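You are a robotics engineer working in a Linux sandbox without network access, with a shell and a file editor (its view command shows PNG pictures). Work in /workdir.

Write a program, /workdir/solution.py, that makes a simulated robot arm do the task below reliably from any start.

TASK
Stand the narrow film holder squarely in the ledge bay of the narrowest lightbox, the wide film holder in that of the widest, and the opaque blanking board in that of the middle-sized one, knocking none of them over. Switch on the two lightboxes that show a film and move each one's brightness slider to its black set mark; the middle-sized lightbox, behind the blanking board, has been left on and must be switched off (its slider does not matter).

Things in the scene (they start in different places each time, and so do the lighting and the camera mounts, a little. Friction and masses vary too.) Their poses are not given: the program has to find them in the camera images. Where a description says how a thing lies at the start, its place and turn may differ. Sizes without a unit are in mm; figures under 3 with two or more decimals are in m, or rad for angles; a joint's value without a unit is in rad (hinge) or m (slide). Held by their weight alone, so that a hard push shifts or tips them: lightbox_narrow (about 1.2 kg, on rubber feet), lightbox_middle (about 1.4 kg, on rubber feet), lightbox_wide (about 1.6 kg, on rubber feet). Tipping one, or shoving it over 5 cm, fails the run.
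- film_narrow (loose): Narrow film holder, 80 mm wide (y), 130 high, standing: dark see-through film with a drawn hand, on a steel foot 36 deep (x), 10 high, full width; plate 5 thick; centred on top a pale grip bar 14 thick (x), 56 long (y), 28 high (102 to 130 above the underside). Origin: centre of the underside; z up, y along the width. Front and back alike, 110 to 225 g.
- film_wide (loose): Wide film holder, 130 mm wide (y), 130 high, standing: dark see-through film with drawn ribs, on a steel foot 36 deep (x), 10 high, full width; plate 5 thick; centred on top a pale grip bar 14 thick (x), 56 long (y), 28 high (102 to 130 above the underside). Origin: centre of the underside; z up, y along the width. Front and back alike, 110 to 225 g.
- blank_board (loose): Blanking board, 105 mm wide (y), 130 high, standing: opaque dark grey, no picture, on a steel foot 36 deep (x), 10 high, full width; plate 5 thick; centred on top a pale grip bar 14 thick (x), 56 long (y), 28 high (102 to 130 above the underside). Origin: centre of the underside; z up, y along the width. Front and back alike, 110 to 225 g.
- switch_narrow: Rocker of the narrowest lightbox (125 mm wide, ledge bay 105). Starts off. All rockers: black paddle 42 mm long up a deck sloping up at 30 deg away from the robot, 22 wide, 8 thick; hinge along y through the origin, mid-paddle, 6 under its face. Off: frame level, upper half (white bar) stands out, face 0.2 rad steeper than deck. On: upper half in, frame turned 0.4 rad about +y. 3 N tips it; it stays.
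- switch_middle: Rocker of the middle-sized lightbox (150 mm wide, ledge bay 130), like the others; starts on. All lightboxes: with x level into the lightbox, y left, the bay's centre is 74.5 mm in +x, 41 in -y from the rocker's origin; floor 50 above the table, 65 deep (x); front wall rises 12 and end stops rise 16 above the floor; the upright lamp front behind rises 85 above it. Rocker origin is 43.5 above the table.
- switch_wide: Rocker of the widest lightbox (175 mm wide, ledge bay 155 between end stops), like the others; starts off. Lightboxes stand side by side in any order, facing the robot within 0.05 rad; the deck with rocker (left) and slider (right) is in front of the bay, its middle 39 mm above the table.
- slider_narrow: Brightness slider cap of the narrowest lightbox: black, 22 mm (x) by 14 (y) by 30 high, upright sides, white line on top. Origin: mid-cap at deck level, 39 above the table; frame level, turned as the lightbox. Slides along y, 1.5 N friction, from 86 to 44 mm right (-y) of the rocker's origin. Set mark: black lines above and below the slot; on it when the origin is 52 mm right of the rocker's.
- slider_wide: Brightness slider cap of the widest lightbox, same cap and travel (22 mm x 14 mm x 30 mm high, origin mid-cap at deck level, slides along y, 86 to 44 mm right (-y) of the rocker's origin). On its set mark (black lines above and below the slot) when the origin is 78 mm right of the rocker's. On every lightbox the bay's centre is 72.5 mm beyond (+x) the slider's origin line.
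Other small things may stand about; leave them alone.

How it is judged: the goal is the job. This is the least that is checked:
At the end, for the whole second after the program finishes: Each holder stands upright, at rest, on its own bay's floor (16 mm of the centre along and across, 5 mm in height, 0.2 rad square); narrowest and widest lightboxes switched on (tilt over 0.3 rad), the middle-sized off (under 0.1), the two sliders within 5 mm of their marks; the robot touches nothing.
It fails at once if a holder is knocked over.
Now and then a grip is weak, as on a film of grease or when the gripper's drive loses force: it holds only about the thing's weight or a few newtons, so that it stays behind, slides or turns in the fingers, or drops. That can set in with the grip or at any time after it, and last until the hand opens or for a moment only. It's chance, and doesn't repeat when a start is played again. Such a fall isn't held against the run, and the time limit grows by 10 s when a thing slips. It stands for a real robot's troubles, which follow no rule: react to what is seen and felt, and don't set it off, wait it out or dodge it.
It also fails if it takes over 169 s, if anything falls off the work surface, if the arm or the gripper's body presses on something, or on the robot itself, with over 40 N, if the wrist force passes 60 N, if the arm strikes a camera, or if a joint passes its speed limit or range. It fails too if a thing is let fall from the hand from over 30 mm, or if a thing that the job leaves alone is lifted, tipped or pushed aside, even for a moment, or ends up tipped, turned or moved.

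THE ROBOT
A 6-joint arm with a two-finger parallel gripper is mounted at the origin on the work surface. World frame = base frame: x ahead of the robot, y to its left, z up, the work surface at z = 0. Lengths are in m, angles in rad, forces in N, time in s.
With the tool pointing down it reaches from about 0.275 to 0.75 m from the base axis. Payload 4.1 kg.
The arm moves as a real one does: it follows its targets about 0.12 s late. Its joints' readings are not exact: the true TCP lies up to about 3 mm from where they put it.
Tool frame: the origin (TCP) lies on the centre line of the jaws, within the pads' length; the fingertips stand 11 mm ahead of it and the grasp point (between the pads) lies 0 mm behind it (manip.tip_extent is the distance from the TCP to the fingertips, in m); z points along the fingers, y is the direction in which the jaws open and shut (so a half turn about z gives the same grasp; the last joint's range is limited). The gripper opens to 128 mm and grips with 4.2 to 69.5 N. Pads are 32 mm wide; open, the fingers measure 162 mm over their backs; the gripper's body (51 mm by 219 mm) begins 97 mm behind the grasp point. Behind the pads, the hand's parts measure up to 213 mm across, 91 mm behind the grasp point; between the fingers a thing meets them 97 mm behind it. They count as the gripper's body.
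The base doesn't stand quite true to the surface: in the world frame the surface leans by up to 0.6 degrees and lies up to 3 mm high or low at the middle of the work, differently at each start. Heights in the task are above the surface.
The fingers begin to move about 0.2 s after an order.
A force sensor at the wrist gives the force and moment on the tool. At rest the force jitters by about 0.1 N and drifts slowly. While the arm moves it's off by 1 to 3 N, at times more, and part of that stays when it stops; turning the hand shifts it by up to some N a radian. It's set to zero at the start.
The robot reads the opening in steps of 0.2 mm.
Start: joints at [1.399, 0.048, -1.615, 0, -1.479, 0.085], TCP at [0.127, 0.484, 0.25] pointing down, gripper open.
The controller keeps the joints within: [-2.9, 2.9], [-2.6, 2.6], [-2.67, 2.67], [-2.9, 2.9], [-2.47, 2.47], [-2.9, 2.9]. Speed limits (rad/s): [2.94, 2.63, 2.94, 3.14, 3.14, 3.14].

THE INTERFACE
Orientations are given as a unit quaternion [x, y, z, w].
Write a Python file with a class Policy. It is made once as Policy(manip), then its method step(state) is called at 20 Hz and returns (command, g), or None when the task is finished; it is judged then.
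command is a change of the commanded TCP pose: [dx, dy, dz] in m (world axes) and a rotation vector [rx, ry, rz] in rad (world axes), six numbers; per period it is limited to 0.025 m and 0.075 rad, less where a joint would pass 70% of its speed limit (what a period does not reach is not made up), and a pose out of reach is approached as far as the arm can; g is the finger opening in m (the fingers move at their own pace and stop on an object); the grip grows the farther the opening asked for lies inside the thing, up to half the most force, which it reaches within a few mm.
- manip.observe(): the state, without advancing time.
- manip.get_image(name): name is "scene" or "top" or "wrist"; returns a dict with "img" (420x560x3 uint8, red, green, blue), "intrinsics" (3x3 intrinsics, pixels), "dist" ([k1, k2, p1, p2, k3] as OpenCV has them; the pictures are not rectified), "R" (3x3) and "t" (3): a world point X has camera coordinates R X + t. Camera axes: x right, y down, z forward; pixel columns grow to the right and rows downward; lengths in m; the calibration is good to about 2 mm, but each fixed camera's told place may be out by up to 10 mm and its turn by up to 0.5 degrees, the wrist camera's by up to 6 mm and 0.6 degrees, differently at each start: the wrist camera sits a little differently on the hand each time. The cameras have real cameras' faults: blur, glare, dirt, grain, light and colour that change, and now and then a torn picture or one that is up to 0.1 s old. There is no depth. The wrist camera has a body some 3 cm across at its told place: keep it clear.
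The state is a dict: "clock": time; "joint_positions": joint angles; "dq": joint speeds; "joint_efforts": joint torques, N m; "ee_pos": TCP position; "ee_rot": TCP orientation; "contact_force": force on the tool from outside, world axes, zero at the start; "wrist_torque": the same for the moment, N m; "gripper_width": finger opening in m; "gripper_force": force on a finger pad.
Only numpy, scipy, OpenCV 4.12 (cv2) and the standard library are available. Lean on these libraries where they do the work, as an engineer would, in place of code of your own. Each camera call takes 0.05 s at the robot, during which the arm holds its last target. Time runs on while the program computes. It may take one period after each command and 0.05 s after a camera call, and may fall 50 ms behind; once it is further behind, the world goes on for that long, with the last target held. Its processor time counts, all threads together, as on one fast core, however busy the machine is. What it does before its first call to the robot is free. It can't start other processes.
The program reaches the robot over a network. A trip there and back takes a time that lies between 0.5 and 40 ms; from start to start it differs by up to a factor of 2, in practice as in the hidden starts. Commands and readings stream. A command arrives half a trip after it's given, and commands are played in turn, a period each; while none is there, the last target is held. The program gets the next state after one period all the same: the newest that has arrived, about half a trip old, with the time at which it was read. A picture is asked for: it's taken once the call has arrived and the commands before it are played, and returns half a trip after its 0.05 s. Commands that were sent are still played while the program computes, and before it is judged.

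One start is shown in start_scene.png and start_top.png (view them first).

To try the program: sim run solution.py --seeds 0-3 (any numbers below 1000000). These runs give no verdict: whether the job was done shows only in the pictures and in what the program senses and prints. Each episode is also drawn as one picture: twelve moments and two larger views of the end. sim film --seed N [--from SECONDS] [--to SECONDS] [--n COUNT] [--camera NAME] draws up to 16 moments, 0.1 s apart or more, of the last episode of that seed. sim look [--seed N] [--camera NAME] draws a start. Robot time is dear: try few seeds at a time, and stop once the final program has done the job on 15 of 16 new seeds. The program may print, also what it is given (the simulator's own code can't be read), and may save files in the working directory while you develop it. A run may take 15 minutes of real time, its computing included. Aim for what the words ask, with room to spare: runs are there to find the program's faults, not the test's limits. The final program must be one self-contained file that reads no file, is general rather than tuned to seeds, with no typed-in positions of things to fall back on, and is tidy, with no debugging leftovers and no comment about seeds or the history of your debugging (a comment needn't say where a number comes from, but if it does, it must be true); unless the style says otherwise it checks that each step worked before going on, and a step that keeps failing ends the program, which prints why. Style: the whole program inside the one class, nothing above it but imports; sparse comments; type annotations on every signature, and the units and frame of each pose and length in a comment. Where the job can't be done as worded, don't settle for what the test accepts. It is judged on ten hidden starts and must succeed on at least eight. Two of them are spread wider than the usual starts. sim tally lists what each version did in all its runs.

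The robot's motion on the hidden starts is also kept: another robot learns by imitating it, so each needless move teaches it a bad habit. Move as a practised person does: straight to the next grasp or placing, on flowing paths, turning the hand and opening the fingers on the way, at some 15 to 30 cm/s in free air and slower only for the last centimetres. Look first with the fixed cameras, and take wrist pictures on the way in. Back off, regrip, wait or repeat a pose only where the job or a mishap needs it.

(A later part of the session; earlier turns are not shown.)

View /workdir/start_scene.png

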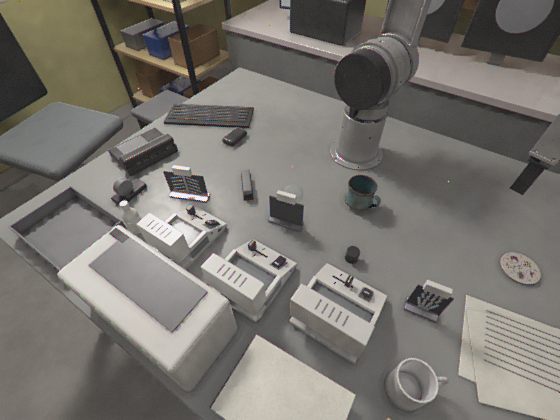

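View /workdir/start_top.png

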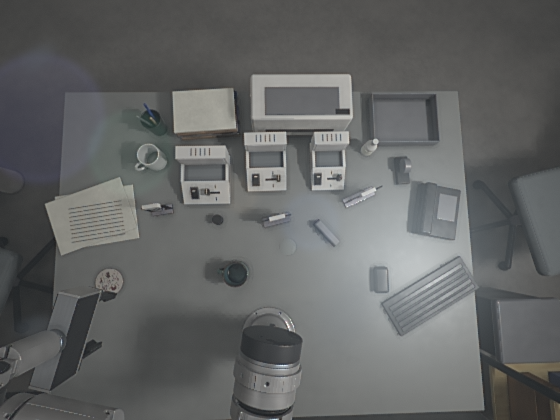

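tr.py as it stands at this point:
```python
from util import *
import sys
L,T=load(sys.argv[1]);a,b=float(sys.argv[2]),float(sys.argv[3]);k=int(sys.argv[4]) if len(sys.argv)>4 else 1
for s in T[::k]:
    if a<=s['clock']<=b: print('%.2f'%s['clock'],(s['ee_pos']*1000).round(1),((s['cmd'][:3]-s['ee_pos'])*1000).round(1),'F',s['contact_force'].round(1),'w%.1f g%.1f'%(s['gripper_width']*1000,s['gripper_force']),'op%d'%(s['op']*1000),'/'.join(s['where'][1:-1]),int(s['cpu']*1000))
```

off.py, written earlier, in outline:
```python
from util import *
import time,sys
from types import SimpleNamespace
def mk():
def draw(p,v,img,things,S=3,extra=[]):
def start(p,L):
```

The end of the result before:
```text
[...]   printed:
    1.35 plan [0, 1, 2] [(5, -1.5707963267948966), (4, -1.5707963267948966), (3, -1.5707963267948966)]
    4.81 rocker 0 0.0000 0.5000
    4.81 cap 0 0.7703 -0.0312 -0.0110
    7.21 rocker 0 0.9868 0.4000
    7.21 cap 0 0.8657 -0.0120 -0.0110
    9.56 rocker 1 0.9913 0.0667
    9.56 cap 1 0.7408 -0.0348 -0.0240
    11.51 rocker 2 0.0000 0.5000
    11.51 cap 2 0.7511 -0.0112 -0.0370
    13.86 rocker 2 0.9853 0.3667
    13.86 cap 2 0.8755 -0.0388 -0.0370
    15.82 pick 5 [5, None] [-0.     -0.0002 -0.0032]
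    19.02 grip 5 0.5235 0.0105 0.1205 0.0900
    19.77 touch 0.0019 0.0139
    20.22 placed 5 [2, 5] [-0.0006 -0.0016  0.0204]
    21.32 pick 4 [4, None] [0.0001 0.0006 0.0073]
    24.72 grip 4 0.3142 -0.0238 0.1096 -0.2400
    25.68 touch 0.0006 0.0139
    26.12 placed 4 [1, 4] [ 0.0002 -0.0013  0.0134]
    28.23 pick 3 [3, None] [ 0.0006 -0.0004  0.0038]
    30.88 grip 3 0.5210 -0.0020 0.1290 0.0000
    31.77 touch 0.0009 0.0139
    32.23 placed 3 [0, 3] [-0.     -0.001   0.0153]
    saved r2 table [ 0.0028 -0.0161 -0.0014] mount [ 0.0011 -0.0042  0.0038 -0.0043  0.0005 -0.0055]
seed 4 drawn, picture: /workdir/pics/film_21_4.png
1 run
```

```bash
cd /workdir; sim film --seed 2 --from 11.4 --to 14.5 --n 16 --camera wrist; sim film --seed 0 --from 11 --to 15.9 --n 16 --camera wrist; python3 tr.py r1 3.9 7.1; python3 tr.py r2 12.2 13.9
```

```text
picture: /workdir/pics/part_0_2.png
picture: /workdir/pics/part_1_0.png
3.91 [514.  265.4  77.3] [ 4.7 -0.  -6.5] F [-0.  -0.1 -0.9] w0.4 g0.0 op0 _set_controls/_press_rocker 0
3.96 [515.3 266.1  74.9] [ 4.3 -0.7 -5.6] F [-0.1 -0.7 -0.6] w0.4 g0.0 op0 _set_controls/_press_rocker 0
4.01 [516.9 266.5  73.4] [ 3.7 -1.1 -5.4] F [ 0.3 -1.1 -0.3] w0.4 g0.0 op0 _set_controls/_press_rocker 1
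4.06 [518.5 266.8  72.4] [ 2.8 -1.4 -5.5] F [ 0.1 -1.5  0.1] w0.4 g0.0 op0 _set_controls/_press_rocker 0
4.11 [520.  266.9  71.5] [ 1.9 -1.5 -5.4] F [ 0.2 -0.9  0.2] w0.4 g0.0 op0 _set_controls/_press_rocker 0
4.16 [521.2 266.9  70.4] [ 1.1 -1.5 -5. ] F [-0.4 -0.5  1.2] w0.4 g1.1 op0 _set_controls/_press_rocker 0
4.21 [522.1 266.8  69.4] [ 0.3 -1.4 -4.2] F [0.8 0.5 5.5] w0.4 g2.2 op0 _set_controls/_press_rocker 0
4.26 [523.1 266.9  68.4] [-0.6 -1.5 -3.4] F [ 1.6 -0.4  5.9] w0.4 g2.3 op0 _set_controls/_press_rocker 0
4.31 [523.7 266.8  67.7] [-1.1 -1.4 -2.5] F [ 1.7 -0.4  5.6] w0.4 g2.2 op28 _set_controls/_inspect/_rise/_go 0
4.36 [524.  266.8  67.2] [-1.4 -1.4 -1.4] F [ 1.4 -0.6  4.7] w0.4 g1.9 op28 _set_controls/_inspect/_rise/_go 0
4.41 [524.  266.7  67. ] [-1.5 -1.3  0.5] F [1.2 0.  4.1] w0.4 g1.7 op28 _set_controls/_inspect/_rise/_go 0
4.46 [524.  266.7  67. ] [-1.5 -1.3  3.4] F [ 0.8 -0.1  4. ] w0.4 g1.6 op28 _set_controls/_inspect/_rise/_go 0
4.51 [523.6 266.5  67.1] [-1.1 -1.3  7.7] F [ 0.2 -0.1 -0.2] w0.4 g0.2 op28 _set_controls/_move_slider/_go 63
4.61 [522.  265.5  69. ] [ 0.6 -1.2 10.9] F [ 0.1 -0.7 -0.5] w13.6 g0.0 op28 _set_controls/_move_slider/_go 0
4.66 [521.9 265.5  70.9] [ 0.9 -3.2 14.1] F [ 0.3 -0.3 -0.8] w22.3 g0.0 op28 _set_controls/_move_slider/_go 0
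4.71 [521.6 265.   74. ] [ 1.5 -6.6 15.2] F [ 0.3 -0.2 -1.2] w26.0 g0.0 op28 _set_controls/_move_slider/_go 0
4.76 [521.6 264.2  78.4] [  1.9 -11.6  13.7] F [-0.5  0.  -1.6] w27.3 g0.0 op28 _set_controls/_move_slider/_go 0
4.81 [522.4 262.7  83.8] [  1.6 -17.6   9.8] F [-0.5  0.7 -1.7] w27.7 g0.0 op28 _set_controls/_move_slider/_go 0
4.86 [523.7 259.9  89.2] [  0.9 -23.3   4.8] F [-0.1  1.1 -1.2] w27.9 g0.0 op28 _set_controls/_move_slider 0
4.91 [525.3 255.2  93.8] [ -0.  -27.2  -0. ] F [-0.2  1.8 -0.4] w27.9 g0.0 op28 _set_controls/_move_slider 0
4.96 [526.6 248.4  96.7] [ -0.8 -27.9  -3.8] F [0.  0.7 0.1] w27.9 g0.0 op28 _set_controls/_move_slider 0
5.01 [527.  239.6  97.7] [ -0.7 -24.9  -6.2] F [ 1.2 -0.3  0.6] w28.1 g0.0 op28 _set_controls/_move_slider 0
5.06 [526.6 230.1  97.1] [ -0.1 -19.3  -7.7] F [ 0.7 -1.6  0.5] w28.1 g0.0 op28 _set_controls/_move_slider 0
5.11 [526.2 221.4  95.4] [  0.5 -12.7  -8.7] F [ 0.6 -3.2 -0.5] w28.1 g0.0 op28 _set_controls/_move_slider 0
5.16 [526.  214.5  93.2] [ 0.8 -6.6 -9.5] F [ 0.5 -2.5 -0.2] w28.1 g0.0 op28 _set_controls/_move_slider 0
5.21 [526.  209.9  90.7] [  0.7  -2.2 -10.3] F [-0.6 -2.6 -0.6] w28.1 g0.0 op28 _set_controls/_move_slider 1
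5.26 [526.4 207.6  88. ] [  0.4   0.1 -11. ] F [ 0.7 -2.5 -0.1] w28.1 g0.0 op28 _set_controls/_move_slider 0
5.31 [526.9 207.1  85.2] [ -0.1   0.6 -11.2] F [ 0.8 -1.7 -0.5] w28.1 g0.0 op28 _set_controls/_move_slider 0
5.36 [527.3 207.4  81.9] [ -0.5   0.4 -10.6] F [ 0.8 -0.9  0.3] w28.1 g0.0 op13 _set_controls/_move_slider/_squeeze 0
5.41 [527.4 207.8  78.3] [-0.6 -0.  -9. ] F [ 0.3 -0.8  0.2] w28.1 g0.0 op13 _set_controls/_move_slider/_squeeze 0
5.46 [527.1 208.   74.7] [-0.3 -0.3 -6.7] F [ 0.2 -0.4 -0.3] w28.1 g0.0 op13 _set_controls/_move_slider/_squeeze 0
5.51 [526.6 208.1  71.3] [ 0.2 -0.4 -4.1] F [-0.  -0.8 -1.6] w28.1 g0.0 op13 _set_controls/_move_slider/_squeeze 0
5.56 [526.1 208.1  68.8] [ 0.7 -0.4 -1.8] F [ 0.7 -0.9 -1.3] w28.1 g0.0 op13 _set_controls/_move_slider/_squeeze 0
5.61 [525.8 208.   67.1] [ 1.  -0.3 -0.2] F [ 0.3 -0.9 -0.9] w23.4 g0.0 op13 _set_controls/_move_slider/_squeeze 0
5.66 [525.8 208.   66.4] [ 1.  -0.3  0.4] F [ 0.  -0.9 -0.8] w17.1 g0.0 op13 _set_controls/_move_slider/_squeeze 0
5.71 [526.  208.2  66.4] [ 0.8 -0.4  0.4] F [ 0.1 -0.5 -0.3] w14.7 g0.4 op13 _set_controls/_move_slider/_squeeze 0
5.76 [526.1 208.2  66.6] [ 0.7 -0.4  0.3] F [-0.2 -2.  -5.2] w13.9 g11.5 op13 _set_controls/_move_slider/_squeeze 0
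5.81 [526.1 208.2  66.7] [ 0.7 -0.5  0.1] F [-0.3 -2.2 -7. ] w13.9 g19.4 op13 _set_controls/_move_slider 0
5.86 [526.1 208.2  66.9] [ 0.6 -0.9 -0. ] F [-0.3 -2.4 -7.5] w13.8 g19.7 op13 _set_controls/_move_slider 0
5.91 [526.2 208.2  67. ] [ 0.6 -1.6 -0.1] F [-0.7 -2.2 -7.8] w13.8 g19.7 op13 _set_controls/_move_slider 0
5.96 [526.2 208.3  67.1] [ 0.6 -3.  -0.2] F [-0.5 -2.3 -7.9] w13.8 g19.7 op13 _set_controls/_move_slider 0
6.01 [526.3 208.2  67.2] [ 0.5 -5.  -0.3] F [-1.8  0.4 -7.8] w13.8 g19.5 op13 _set_controls/_move_slider 0
6.06 [526.5 207.7  67.3] [ 0.3 -7.2 -0.4] F [-1.7  1.  -7.5] w13.8 g19.6 op13 _set_controls/_move_slider 0
6.11 [526.6 206.6  67.3] [ 0.2 -9.1 -0.5] F [-1.2  1.3 -7.4] w13.8 g19.6 op13 _set_controls/_move_slider 0
6.16 [526.6 204.6  67.3] [  0.1 -10.3  -0.5] F [-1.8  0.7 -7.7] w13.8 g19.6 op13 _set_controls/_move_slider 0
6.21 [526.7 201.9  67.3] [  0.1 -10.3  -0.5] F [-1.8  0.6 -7.4] w13.8 g19.6 op13 _set_controls/_move_slider 0
6.26 [526.7 198.7  67.3] [ 0.1 -9.1 -0.5] F [-1.4  2.3 -7.8] w13.8 g19.6 op13 _set_controls/_move_slider 0
6.31 [526.7 195.5  67.4] [ 0.1 -7.2 -0.6] F [-1.3  1.5 -8.5] w13.8 g19.6 op13 _set_controls/_move_slider 0
6.36 [526.7 192.4  67.5] [ 0.  -4.9 -0.7] F [-0.3  1.5 -9.1] w13.8 g19.6 op13 _set_controls/_move_slider 0
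6.41 [526.8 190.   67.7] [-0.  -2.9 -0.9] F [ 0.4  1.1 -9.1] w13.8 g19.6 op28 _set_controls/_move_slider/_release 0
6.46 [526.9 188.4  67.9] [-0.1 -1.3 -1. ] F [-0.2  0.2 -8.6] w13.8 g19.6 op28 _set_controls/_move_slider/_release 0
6.51 [526.9 187.6  68. ] [-0.2 -0.4 -1.1] F [-0.9  0.3 -8.4] w13.8 g19.6 op28 _set_controls/_move_slider/_release 0
6.56 [527.  187.3  68. ] [-0.2 -0.2 -1.1] F [-1.7  0.7 -8.4] w13.8 g19.6 op28 _set_controls/_move_slider/_release 0
6.61 [526.9 187.3  68. ] [-0.2 -0.2 -1.1] F [-1.7  0.8 -8.2] w13.8 g19.6 op28 _set_controls/_move_slider/_release 0
6.66 [527.3 187.4  68.1] [-0.5 -0.3 -1.1] F [-0.4 -0.  -0.7] w18.4 g0.0 op28 _set_controls/_inspect/_rise/_go 0
6.71 [527.6 187.5  68.3] [-0.8 -0.4 -0.7] F [-0.2 -0.4 -0.3] w24.6 g0.0 op28 _set_controls/_inspect/_rise/_go 0
6.76 [527.7 187.6  68.4] [-1.  -0.5  0.6] F [ 0.1 -0.4 -0.1] w26.8 g0.0 op28 _set_controls/_inspect/_rise/_go 0
6.81 [527.8 187.7  68.5] [-1.1 -0.5  3.2] F [-0.1 -0.6 -0.2] w27.5 g0.0 op28 _set_controls/_inspect/_rise/_go 0
6.86 [527.7 187.6  68.7] [-0.8 -0.7  7. ] F [-0.  -0.2 -0.9] w27.9 g0.0 op0 _set_controls/_press_rocker/_go 64
6.96 [526.8 187.3  70.7] [ 0.4 -1.6  9.7] F [-0.1 -0.4 -0.7] w27.9 g0.0 op0 _set_controls/_press_rocker/_go 0
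7.01 [526.8 187.3  72.5] [ 1.4 -4.5 12.5] F [ 0.8 -0.9 -1.1] w28.1 g0.0 op0 _set_controls/_press_rocker/_go 0
7.06 [526.3 187.   75.3] [ 3.5 -9.5 13.6] F [ 0.2 -0.6 -1. ] w28.1 g0.0 op0 _set_controls/_press_rocker/_go 0
12.21 [ 563.3 -239.6   87.7] [ 0.4  0.6 -8.1] F [-0.4  0.8 -0.2] w28.1 g0.0 op28 _set_controls/_move_slider 0
12.26 [ 562.6 -240.3   83.6] [ 1.   1.2 -7.1] F [ 0.6  2.2 -0.4] w28.1 g0.0 op28 _set_controls/_move_slider 0
12.31 [ 562.2 -240.    80.2] [ 1.4  0.9 -6.3] F [-0.5  1.3 -0.3] w28.1 g0.0 op13 _set_controls/_move_slider/_squeeze 0
12.36 [ 562.  -239.5   77.5] [ 1.6  0.4 -5.6] F [0.6 1.7 0.4] w28.1 g0.0 op13 _set_controls/_move_slider/_squeeze 0
12.41 [ 562.  -239.    75.4] [ 1.6 -0.1 -4.8] F [ 0.1  1.8 -0.4] w28.1 g0.0 op13 _set_controls/_move_slider/_squeeze 0
12.46 [ 562.3 -238.7   73.6] [ 1.3 -0.4 -3.8] F [ 0.3  1.8 -0.4] w28.1 g0.0 op13 _set_controls/_move_slider/_squeeze 1
12.51 [ 562.7 -238.6   72.2] [ 0.9 -0.5 -2.7] F [ 0.5  1.5 -0. ] w28.1 g0.0 op13 _set_controls/_move_slider/_squeeze 0
12.56 [ 563.1 -238.6   71.1] [ 0.5 -0.5 -1.7] F [ 0.2  1.8 -0.3] w23.4 g0.0 op13 _set_controls/_move_slider/_squeeze 0
12.61 [ 563.4 -238.7   70.3] [ 0.2 -0.4 -0.9] F [ 0.4  2.2 -0.1] w17.1 g0.0 op13 _set_controls/_move_slider/_squeeze 0
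12.66 [ 563.5 -238.7   69.8] [ 0.1 -0.4 -0.4] F [0.2 0.7 1.5] w14.7 g0.8 op13 _set_controls/_move_slider/_squeeze 0
12.71 [ 563.6 -238.8   69.6] [ 0.  -0.3 -0.2] F [-0.7  0.5  4.8] w13.9 g11.3 op13 _set_controls/_move_slider/_squeeze 0
12.76 [ 563.6 -238.8   69.6] [-0.  -0.4 -0.2] F [-1.4  0.7  4.7] w13.9 g19.6 op13 _set_controls/_move_slider 0
12.81 [ 563.6 -238.8   69.6] [-0.  -0.7 -0.2] F [-1.7  0.7  4.2] w13.9 g19.8 op13 _set_controls/_move_slider 0
12.86 [ 563.6 -238.8   69.6] [-0.  -1.5 -0.2] F [-1.8  0.8  4.1] w13.9 g19.8 op13 _set_controls/_move_slider 0
12.91 [ 563.6 -238.8   69.6] [-0.  -3.  -0.2] F [-2.1  1.5  3.1] w13.9 g19.7 op13 _set_controls/_move_slider 0
12.96 [ 563.6 -239.    69.6] [-0.  -5.  -0.2] F [-2.6  3.5  2.8] w13.9 g19.7 op13 _set_controls/_move_slider 0
13.01 [ 563.6 -239.6   69.6] [-0.  -7.2 -0.2] F [-1.8  3.8  3.1] w13.9 g19.7 op13 _set_controls/_move_slider 0
13.06 [ 563.6 -241.    69.6] [-0.1 -9.3 -0.2] F [-2.4  3.9  1.7] w13.9 g19.7 op13 _set_controls/_move_slider 0
13.11 [ 563.6 -243.1   69.6] [ -0.1 -10.7  -0.2] F [-1.6  4.4  0.6] w13.9 g19.7 op13 _set_controls/_move_slider 0
13.16 [ 563.6 -246.    69.6] [ -0.1 -11.1  -0.2] F [-1.4  3.5  0.8] w13.9 g19.7 op13 _set_controls/_move_slider 0
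13.21 [ 563.6 -249.5   69.6] [ -0.1 -10.5  -0.2] F [-1.6  4.5  2.4] w13.9 g19.7 op13 _set_controls/_move_slider 0
13.26 [ 563.6 -253.2   69.6] [-0.1 -9.  -0.2] F [-2.8  4.3  4.6] w13.9 g19.8 op13 _set_controls/_move_slider 0
13.31 [ 563.6 -256.9   69.6] [-0.1 -6.7 -0.2] F [-4.   3.9  7.4] w13.9 g19.8 op13 _set_controls/_move_slider 0
13.36 [ 563.6 -260.2   69.6] [-0.1 -4.3 -0.2] F [-5.2  3.8  8.6] w13.9 g19.8 op13 _set_controls/_move_slider 0
13.41 [ 563.6 -262.8   69.6] [-0.1 -2.  -0.1] F [-4.6  3.6  9.2] w13.9 g19.8 op28 _set_controls/_move_slider/_release 0
13.46 [ 563.6 -264.6   69.6] [-0.1 -0.3 -0.1] F [-4.3  3.2  9.9] w13.9 g19.8 op28 _set_controls/_move_slider/_release 0
13.51 [ 563.6 -265.7   69.6] [-0.1  0.8 -0.1] F [-4.6  3.1  9.8] w13.9 g19.8 op28 _set_controls/_move_slider/_release 0
13.56 [ 563.6 -266.1   69.6] [-0.1  1.2 -0.2] F [-4.1  3.1  8.8] w13.9 g19.8 op28 _set_controls/_move_slider/_release 0
13.61 [ 563.6 -266.2   69.6] [-0.1  1.3 -0.2] F [-3.7  3.2  8.4] w13.9 g19.8 op28 _set_controls/_move_slider/_release 0
13.66 [ 563.8 -266.3   69.5] [-0.4  1.4  0. ] F [0.2 1.9 0.3] w18.4 g0.0 op28 _set_controls/_inspect/_rise/_go 0
13.71 [ 563.9 -266.3   69.5] [-0.4  1.4  0.7] F [0.2 2.1 0. ] w24.6 g0.0 op28 _set_controls/_inspect/_rise/_go 0
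13.76 [ 563.8 -266.2   69.4] [-0.3  1.4  2.2] F [ 0.   1.8 -0.2] w26.8 g0.0 op28 _set_controls/_inspect/_rise/_go 0
13.81 [ 563.6 -266.2   69.3] [-0.2  1.3  5. ] F [ 0.2  1.8 -0.4] w27.5 g0.0 op28 _set_controls/_inspect/_rise/_go 0
13.86 [ 563.4 -266.    69.5] [0.  1.1 8.9] F [ 0.9  1.5 -0.5] w27.9 g0.0 op46 _pick/_rise/_go 80
```

View /workdir/pics/part_0_2.png

View /workdir/pics/part_1_0.png

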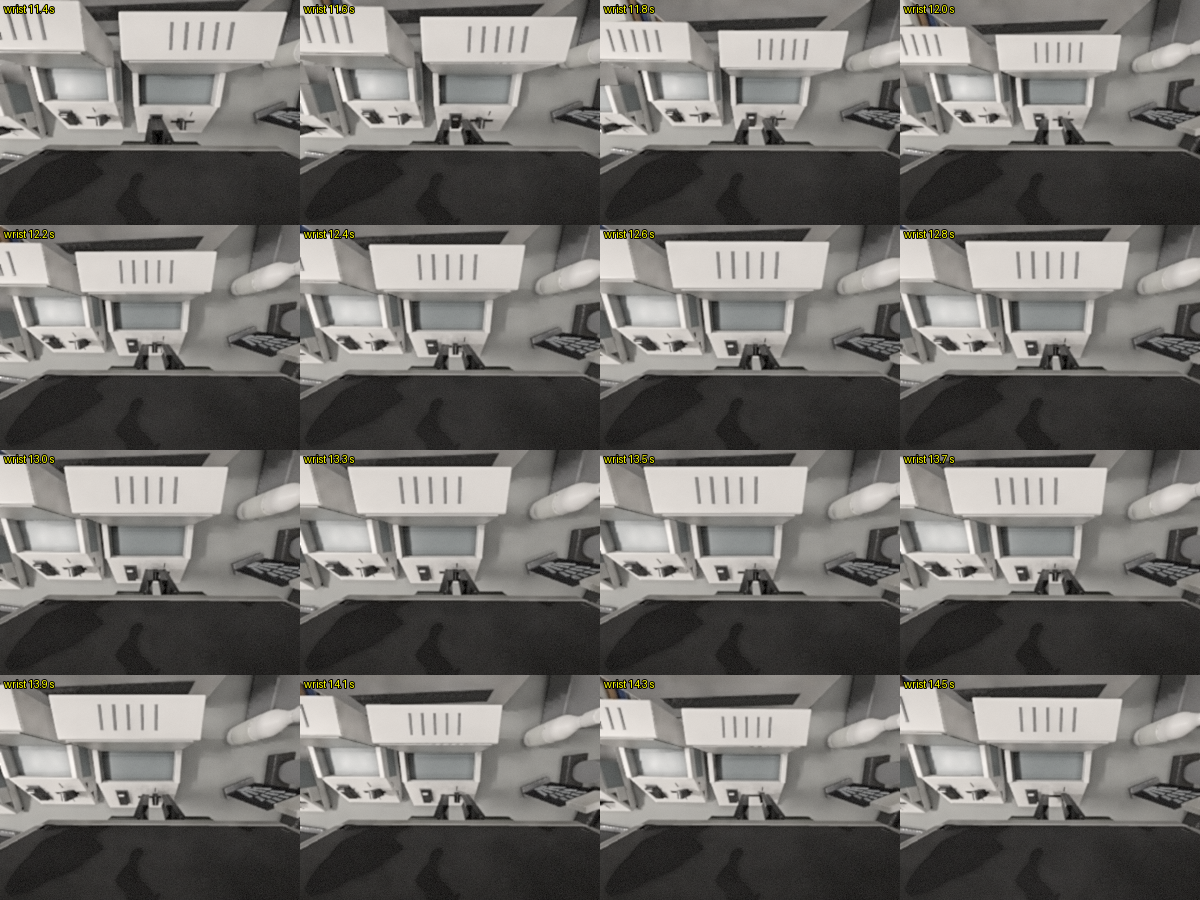

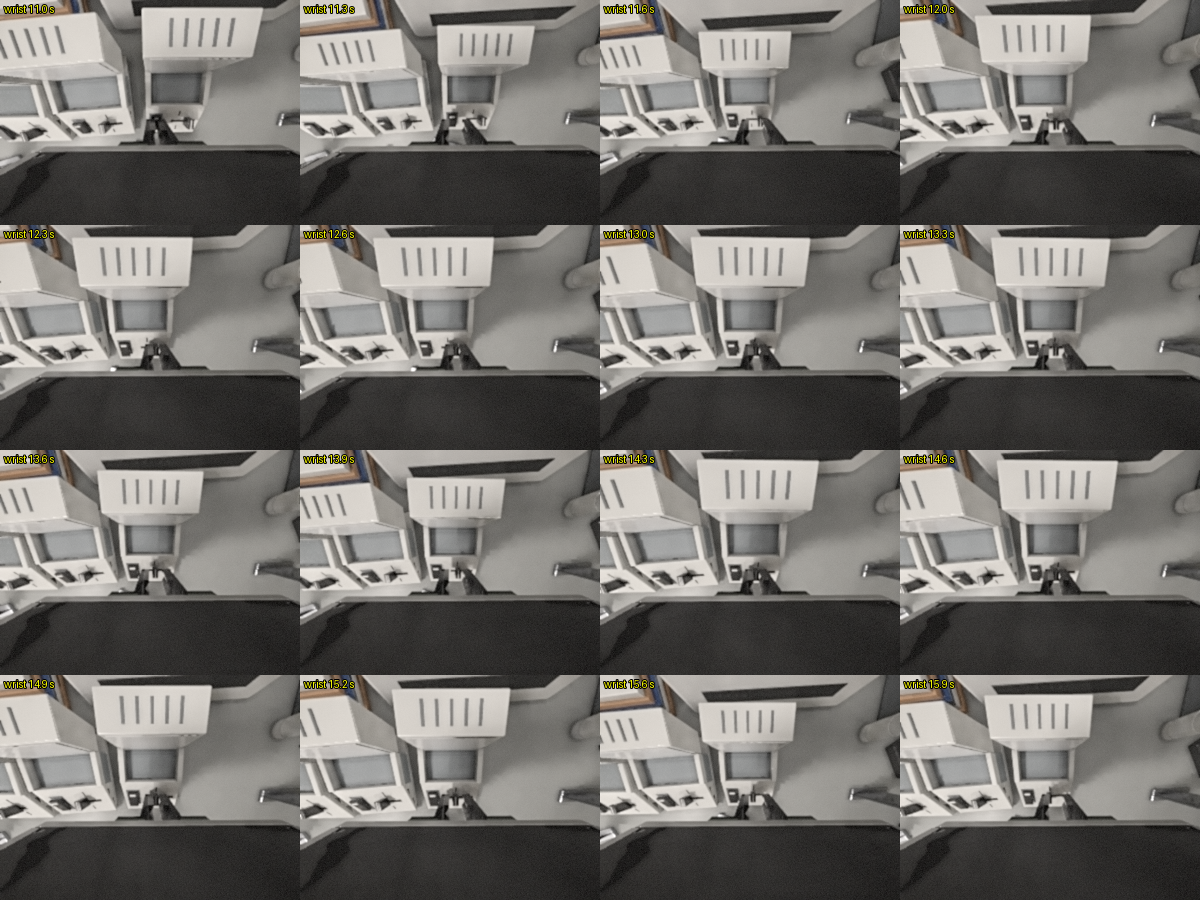

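```bash
cd /workdir; cat > ctl.py <<'E'
from off import *
def views(r):
    L,T=load(r);p=mk()
    W=[l for l in L if l['name']=='wrist'];st=W[0]['st'];Rh=Ro.from_quat(st['ee_rot']).as_matrix();p.mount=(W[0]['R']@Rh,W[0]['R']@st['ee_pos']+W[0]['t'])
    if r[0]=='a': p._survey(start(p,L))
    for l in W:
        if r[0]=='a':
            if l['tag']!='rest': continue
            v=p._wrist_view(l,[l['st']['gripper_width']],np.zeros(3));v.seen=p._fuse(v,[0,1,2,None]);l['where']=['','','rest']
        elif 'est' in l:
            p.estimate=l['est'].copy();p.covariance=l['cov0'].copy();p.height=l['height'];v=p._wrist_view(l,[l['st']['gripper_width']],np.zeros(3));p.estimate=l['est'].copy();v.seen=l['seen']
        else: continue
        yield p,v,l
if __name__=='__main__':
  ims=[]
  for r in sys.argv[1:]:
    for p,v,l in views(r):
        o=''
        for b in v.seen:
            if b not in (0,1,2): continue
            fr=p._frame(p._pose(b));ts=np.arange(-.2,.6,.01);sc=np.array([ (lambda e:(p._sample(v.gradient,e.pixels[None])[0]*e.normals).sum() if len(e.pixels)>6 else 0)(p._project(v,p._rocker_model(t),fr)) for t in ts])
            p._note=lambda *a:setattr(p,'n',a);p._read_slider(v,b)
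            o+=' | %d tilt %.2f cap %.2f %.1f'%(b,ts[sc.argmax()] if sc.max()>0 else np.nan,p.n[2],p.n[3]*1000)
            if l['where'][2] in('_inspect','rest') and np.linalg.norm(l['st']['ee_pos'][:2]-p._pose(b)[:2]+(.08,0))<.09:
                y=p.n[3];e=p._project(v,p.cap,(fr[0],fr[1]+y*fr[0][:,1]));e2=p._project(v,p._rocker_model(ts[sc.argmax()]),fr)
                im=draw(p,v,l['img'],[],4,[e,e2]);cr,ct=p._extrinsics(v);c=(p._pixels(v,(fr[1]+fr[0]@(-.0725,0,.055))@cr.T+ct)*4).astype(int)
                ims.append(cv2.getRectSubPix(im,(660,280),tuple(map(float,c))))
        print(r,'%.1f'%l['st']['clock'],l['where'][2],o)
  while len(ims)%3: ims.append(ims[0]*0)
  cv2.imwrite('pics/m.png',np.vstack([np.hstack(ims[i:i+3]) for i in range(0,len(ims),3)]))
E
python3 ctl.py a0 a2 r0 r1 r2
```

View /workdir/pics/m.png

```text
a0 2.6 rest  | 0 tilt 0.10 cap 0.84 -27.2 | 1 tilt 0.47 cap 0.83 -16.8 | 2 tilt 0.01 cap 0.81 -7.2
a0 4.2 rest  | 0 tilt 0.04 cap 0.82 -30.4 | 1 tilt 0.43 cap 0.80 -17.2 | 2 tilt 0.02 cap 0.63 -8.0
a0 5.7 rest  | 0 tilt 0.03 cap 0.81 -30.8 | 1 tilt 0.44 cap 0.49 -18.0 | 2 tilt 0.03 cap 0.54 -8.0
a0 7.3 rest  | 0 tilt 0.01 cap 0.58 -31.2 | 1 tilt 0.59 cap 0.71 -18.0 | 2 tilt nan cap 0.00 -12.0
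a0 10.6 rest 
a0 13.0 rest  | 0 tilt -0.03 cap 0.59 -31.6 | 1 tilt nan cap 0.57 -18.0
a2 2.6 rest  | 0 tilt 0.05 cap 0.89 -34.8 | 1 tilt 0.50 cap 0.77 -41.2 | 2 tilt nan cap 0.00 -12.0
a2 4.2 rest  | 0 tilt 0.02 cap 0.77 -34.8 | 1 tilt 0.44 cap 0.87 -40.0 | 2 tilt 0.02 cap 0.88 -12.0
a2 5.7 rest  | 0 tilt 0.01 cap 0.77 -35.2 | 1 tilt 0.42 cap 0.81 -40.8 | 2 tilt 0.01 cap 0.79 -15.2
a2 7.3 rest  | 0 tilt nan cap 0.86 -39.2 | 1 tilt 0.41 cap 0.78 -40.4 | 2 tilt 0.01 cap 0.76 -15.6
a2 10.6 rest 
a2 13.0 rest  | 1 tilt 0.59 cap 0.69 -40.4 | 2 tilt 0.04 cap 0.76 -15.2
r0 4.1 _arrive  | 0 tilt 0.02 cap 0.80 -41.2 | 1 tilt nan cap 0.00 -12.0 | 2 tilt 0.01 cap 0.73 -14.4
r0 5.4 _inspect  | 0 tilt 0.01 cap 0.06 0.0 | 2 tilt nan cap 0.73 -14.8
r0 7.7 _inspect  | 0 tilt -0.01 cap 0.61 -41.2 | 2 tilt 0.23 cap 0.77 -37.6
r0 9.3 _inspect  | 0 tilt nan cap 0.71 -40.8 | 1 tilt 0.43 cap 0.00 -12.0 | 2 tilt 0.23 cap 0.64 -36.8
r0 11.8 _inspect  | 0 tilt 0.41 cap 0.75 -12.4 | 1 tilt 0.39 cap 0.77 -5.2 | 2 tilt 0.20 cap 0.64 -37.6
r0 13.9 _inspect  | 0 tilt 0.38 cap 0.54 -12.4 | 1 tilt 0.09 cap 0.45 -4.8
r0 15.7 _pick 
r0 19.5 _carry  | 0 tilt 0.42 cap 0.78 -11.6
r0 20.9 _carry  | 0 tilt 0.39 cap 0.66 -12.0
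r0 22.9 _pick 
r0 25.6 _carry  | 2 tilt 0.28 cap 0.77 -36.4
r0 27.0 _carry  | 2 tilt 0.27 cap 0.52 -36.0
r0 28.6 _pick 
r0 31.5 _carry  | 1 tilt 0.15 cap 0.73 -3.6
r0 32.7 _carry  | 1 tilt 0.13 cap 0.77 -4.4
r1 3.3 _arrive  | 0 tilt 0.03 cap 0.81 -34.0 | 2 tilt -0.02 cap 0.75 -16.0
r1 4.6 _inspect  | 0 tilt 0.04 cap 0.08 -9.2 | 2 tilt nan cap 0.78 -16.4
r1 6.9 _inspect  | 0 tilt 0.03 cap 0.82 -34.4 | 2 tilt 0.24 cap 0.83 -37.2
r1 8.5 _inspect  | 0 tilt nan cap 0.78 -33.6 | 2 tilt 0.21 cap 0.81 -40.0
r1 10.9 _inspect  | 0 tilt 0.38 cap 0.75 -12.0 | 1 tilt 0.41 cap 0.00 -12.0 | 2 tilt 0.17 cap 0.71 -42.4
r1 13.2 _inspect  | 0 tilt nan cap 0.79 -15.2 | 1 tilt 0.15 cap 0.74 -14.4
r1 14.9 _pick 
r1 17.9 _carry  | 1 tilt nan cap 0.74 -15.6
r1 19.3 _carry  | 1 tilt nan cap 0.77 -15.6
r1 21.0 _pick 
r1 23.8 _carry  | 2 tilt nan cap 0.73 -36.4
r1 25.0 _carry  | 2 tilt nan cap 0.81 -36.0
r1 26.1 _pick 
r1 29.6 _carry  | 0 tilt nan cap 0.73 -11.6
r1 30.9 _carry  | 0 tilt nan cap 0.78 -11.6
r2 3.6 _arrive  | 0 tilt 0.01 cap 0.75 -31.2 | 1 tilt 0.43 cap 0.80 -32.4
r2 4.9 _inspect  | 0 tilt nan cap 0.77 -31.2
r2 7.3 _inspect  | 0 tilt 0.39 cap 0.87 -12.0 | 1 tilt 0.42 cap 0.00 -12.0
r2 9.6 _inspect  | 0 tilt nan cap 0.79 -17.2 | 1 tilt 0.08 cap 0.74 -34.8 | 2 tilt nan cap 0.00 -12.0
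r2 11.6 _inspect  | 1 tilt 0.06 cap 0.54 -36.0 | 2 tilt nan cap 0.75 -11.2
r2 13.9 _inspect  | 1 tilt nan cap 0.57 -35.6 | 2 tilt 0.38 cap 0.88 -38.8
r2 15.9 _pick 
r2 19.1 _carry  | 2 tilt nan cap 0.78 -38.4
r2 20.3 _carry  | 2 tilt nan cap 0.79 -38.4
r2 21.4 _pick 
r2 24.8 _carry  | 1 tilt nan cap 0.75 -35.2
r2 26.2 _carry  | 1 tilt nan cap 0.82 -36.0
r2 28.3 _pick 
r2 30.9 _carry  | 0 tilt nan cap 0.73 -13.6
r2 32.3 _carry  | 0 tilt nan cap 0.81 -12.8
```

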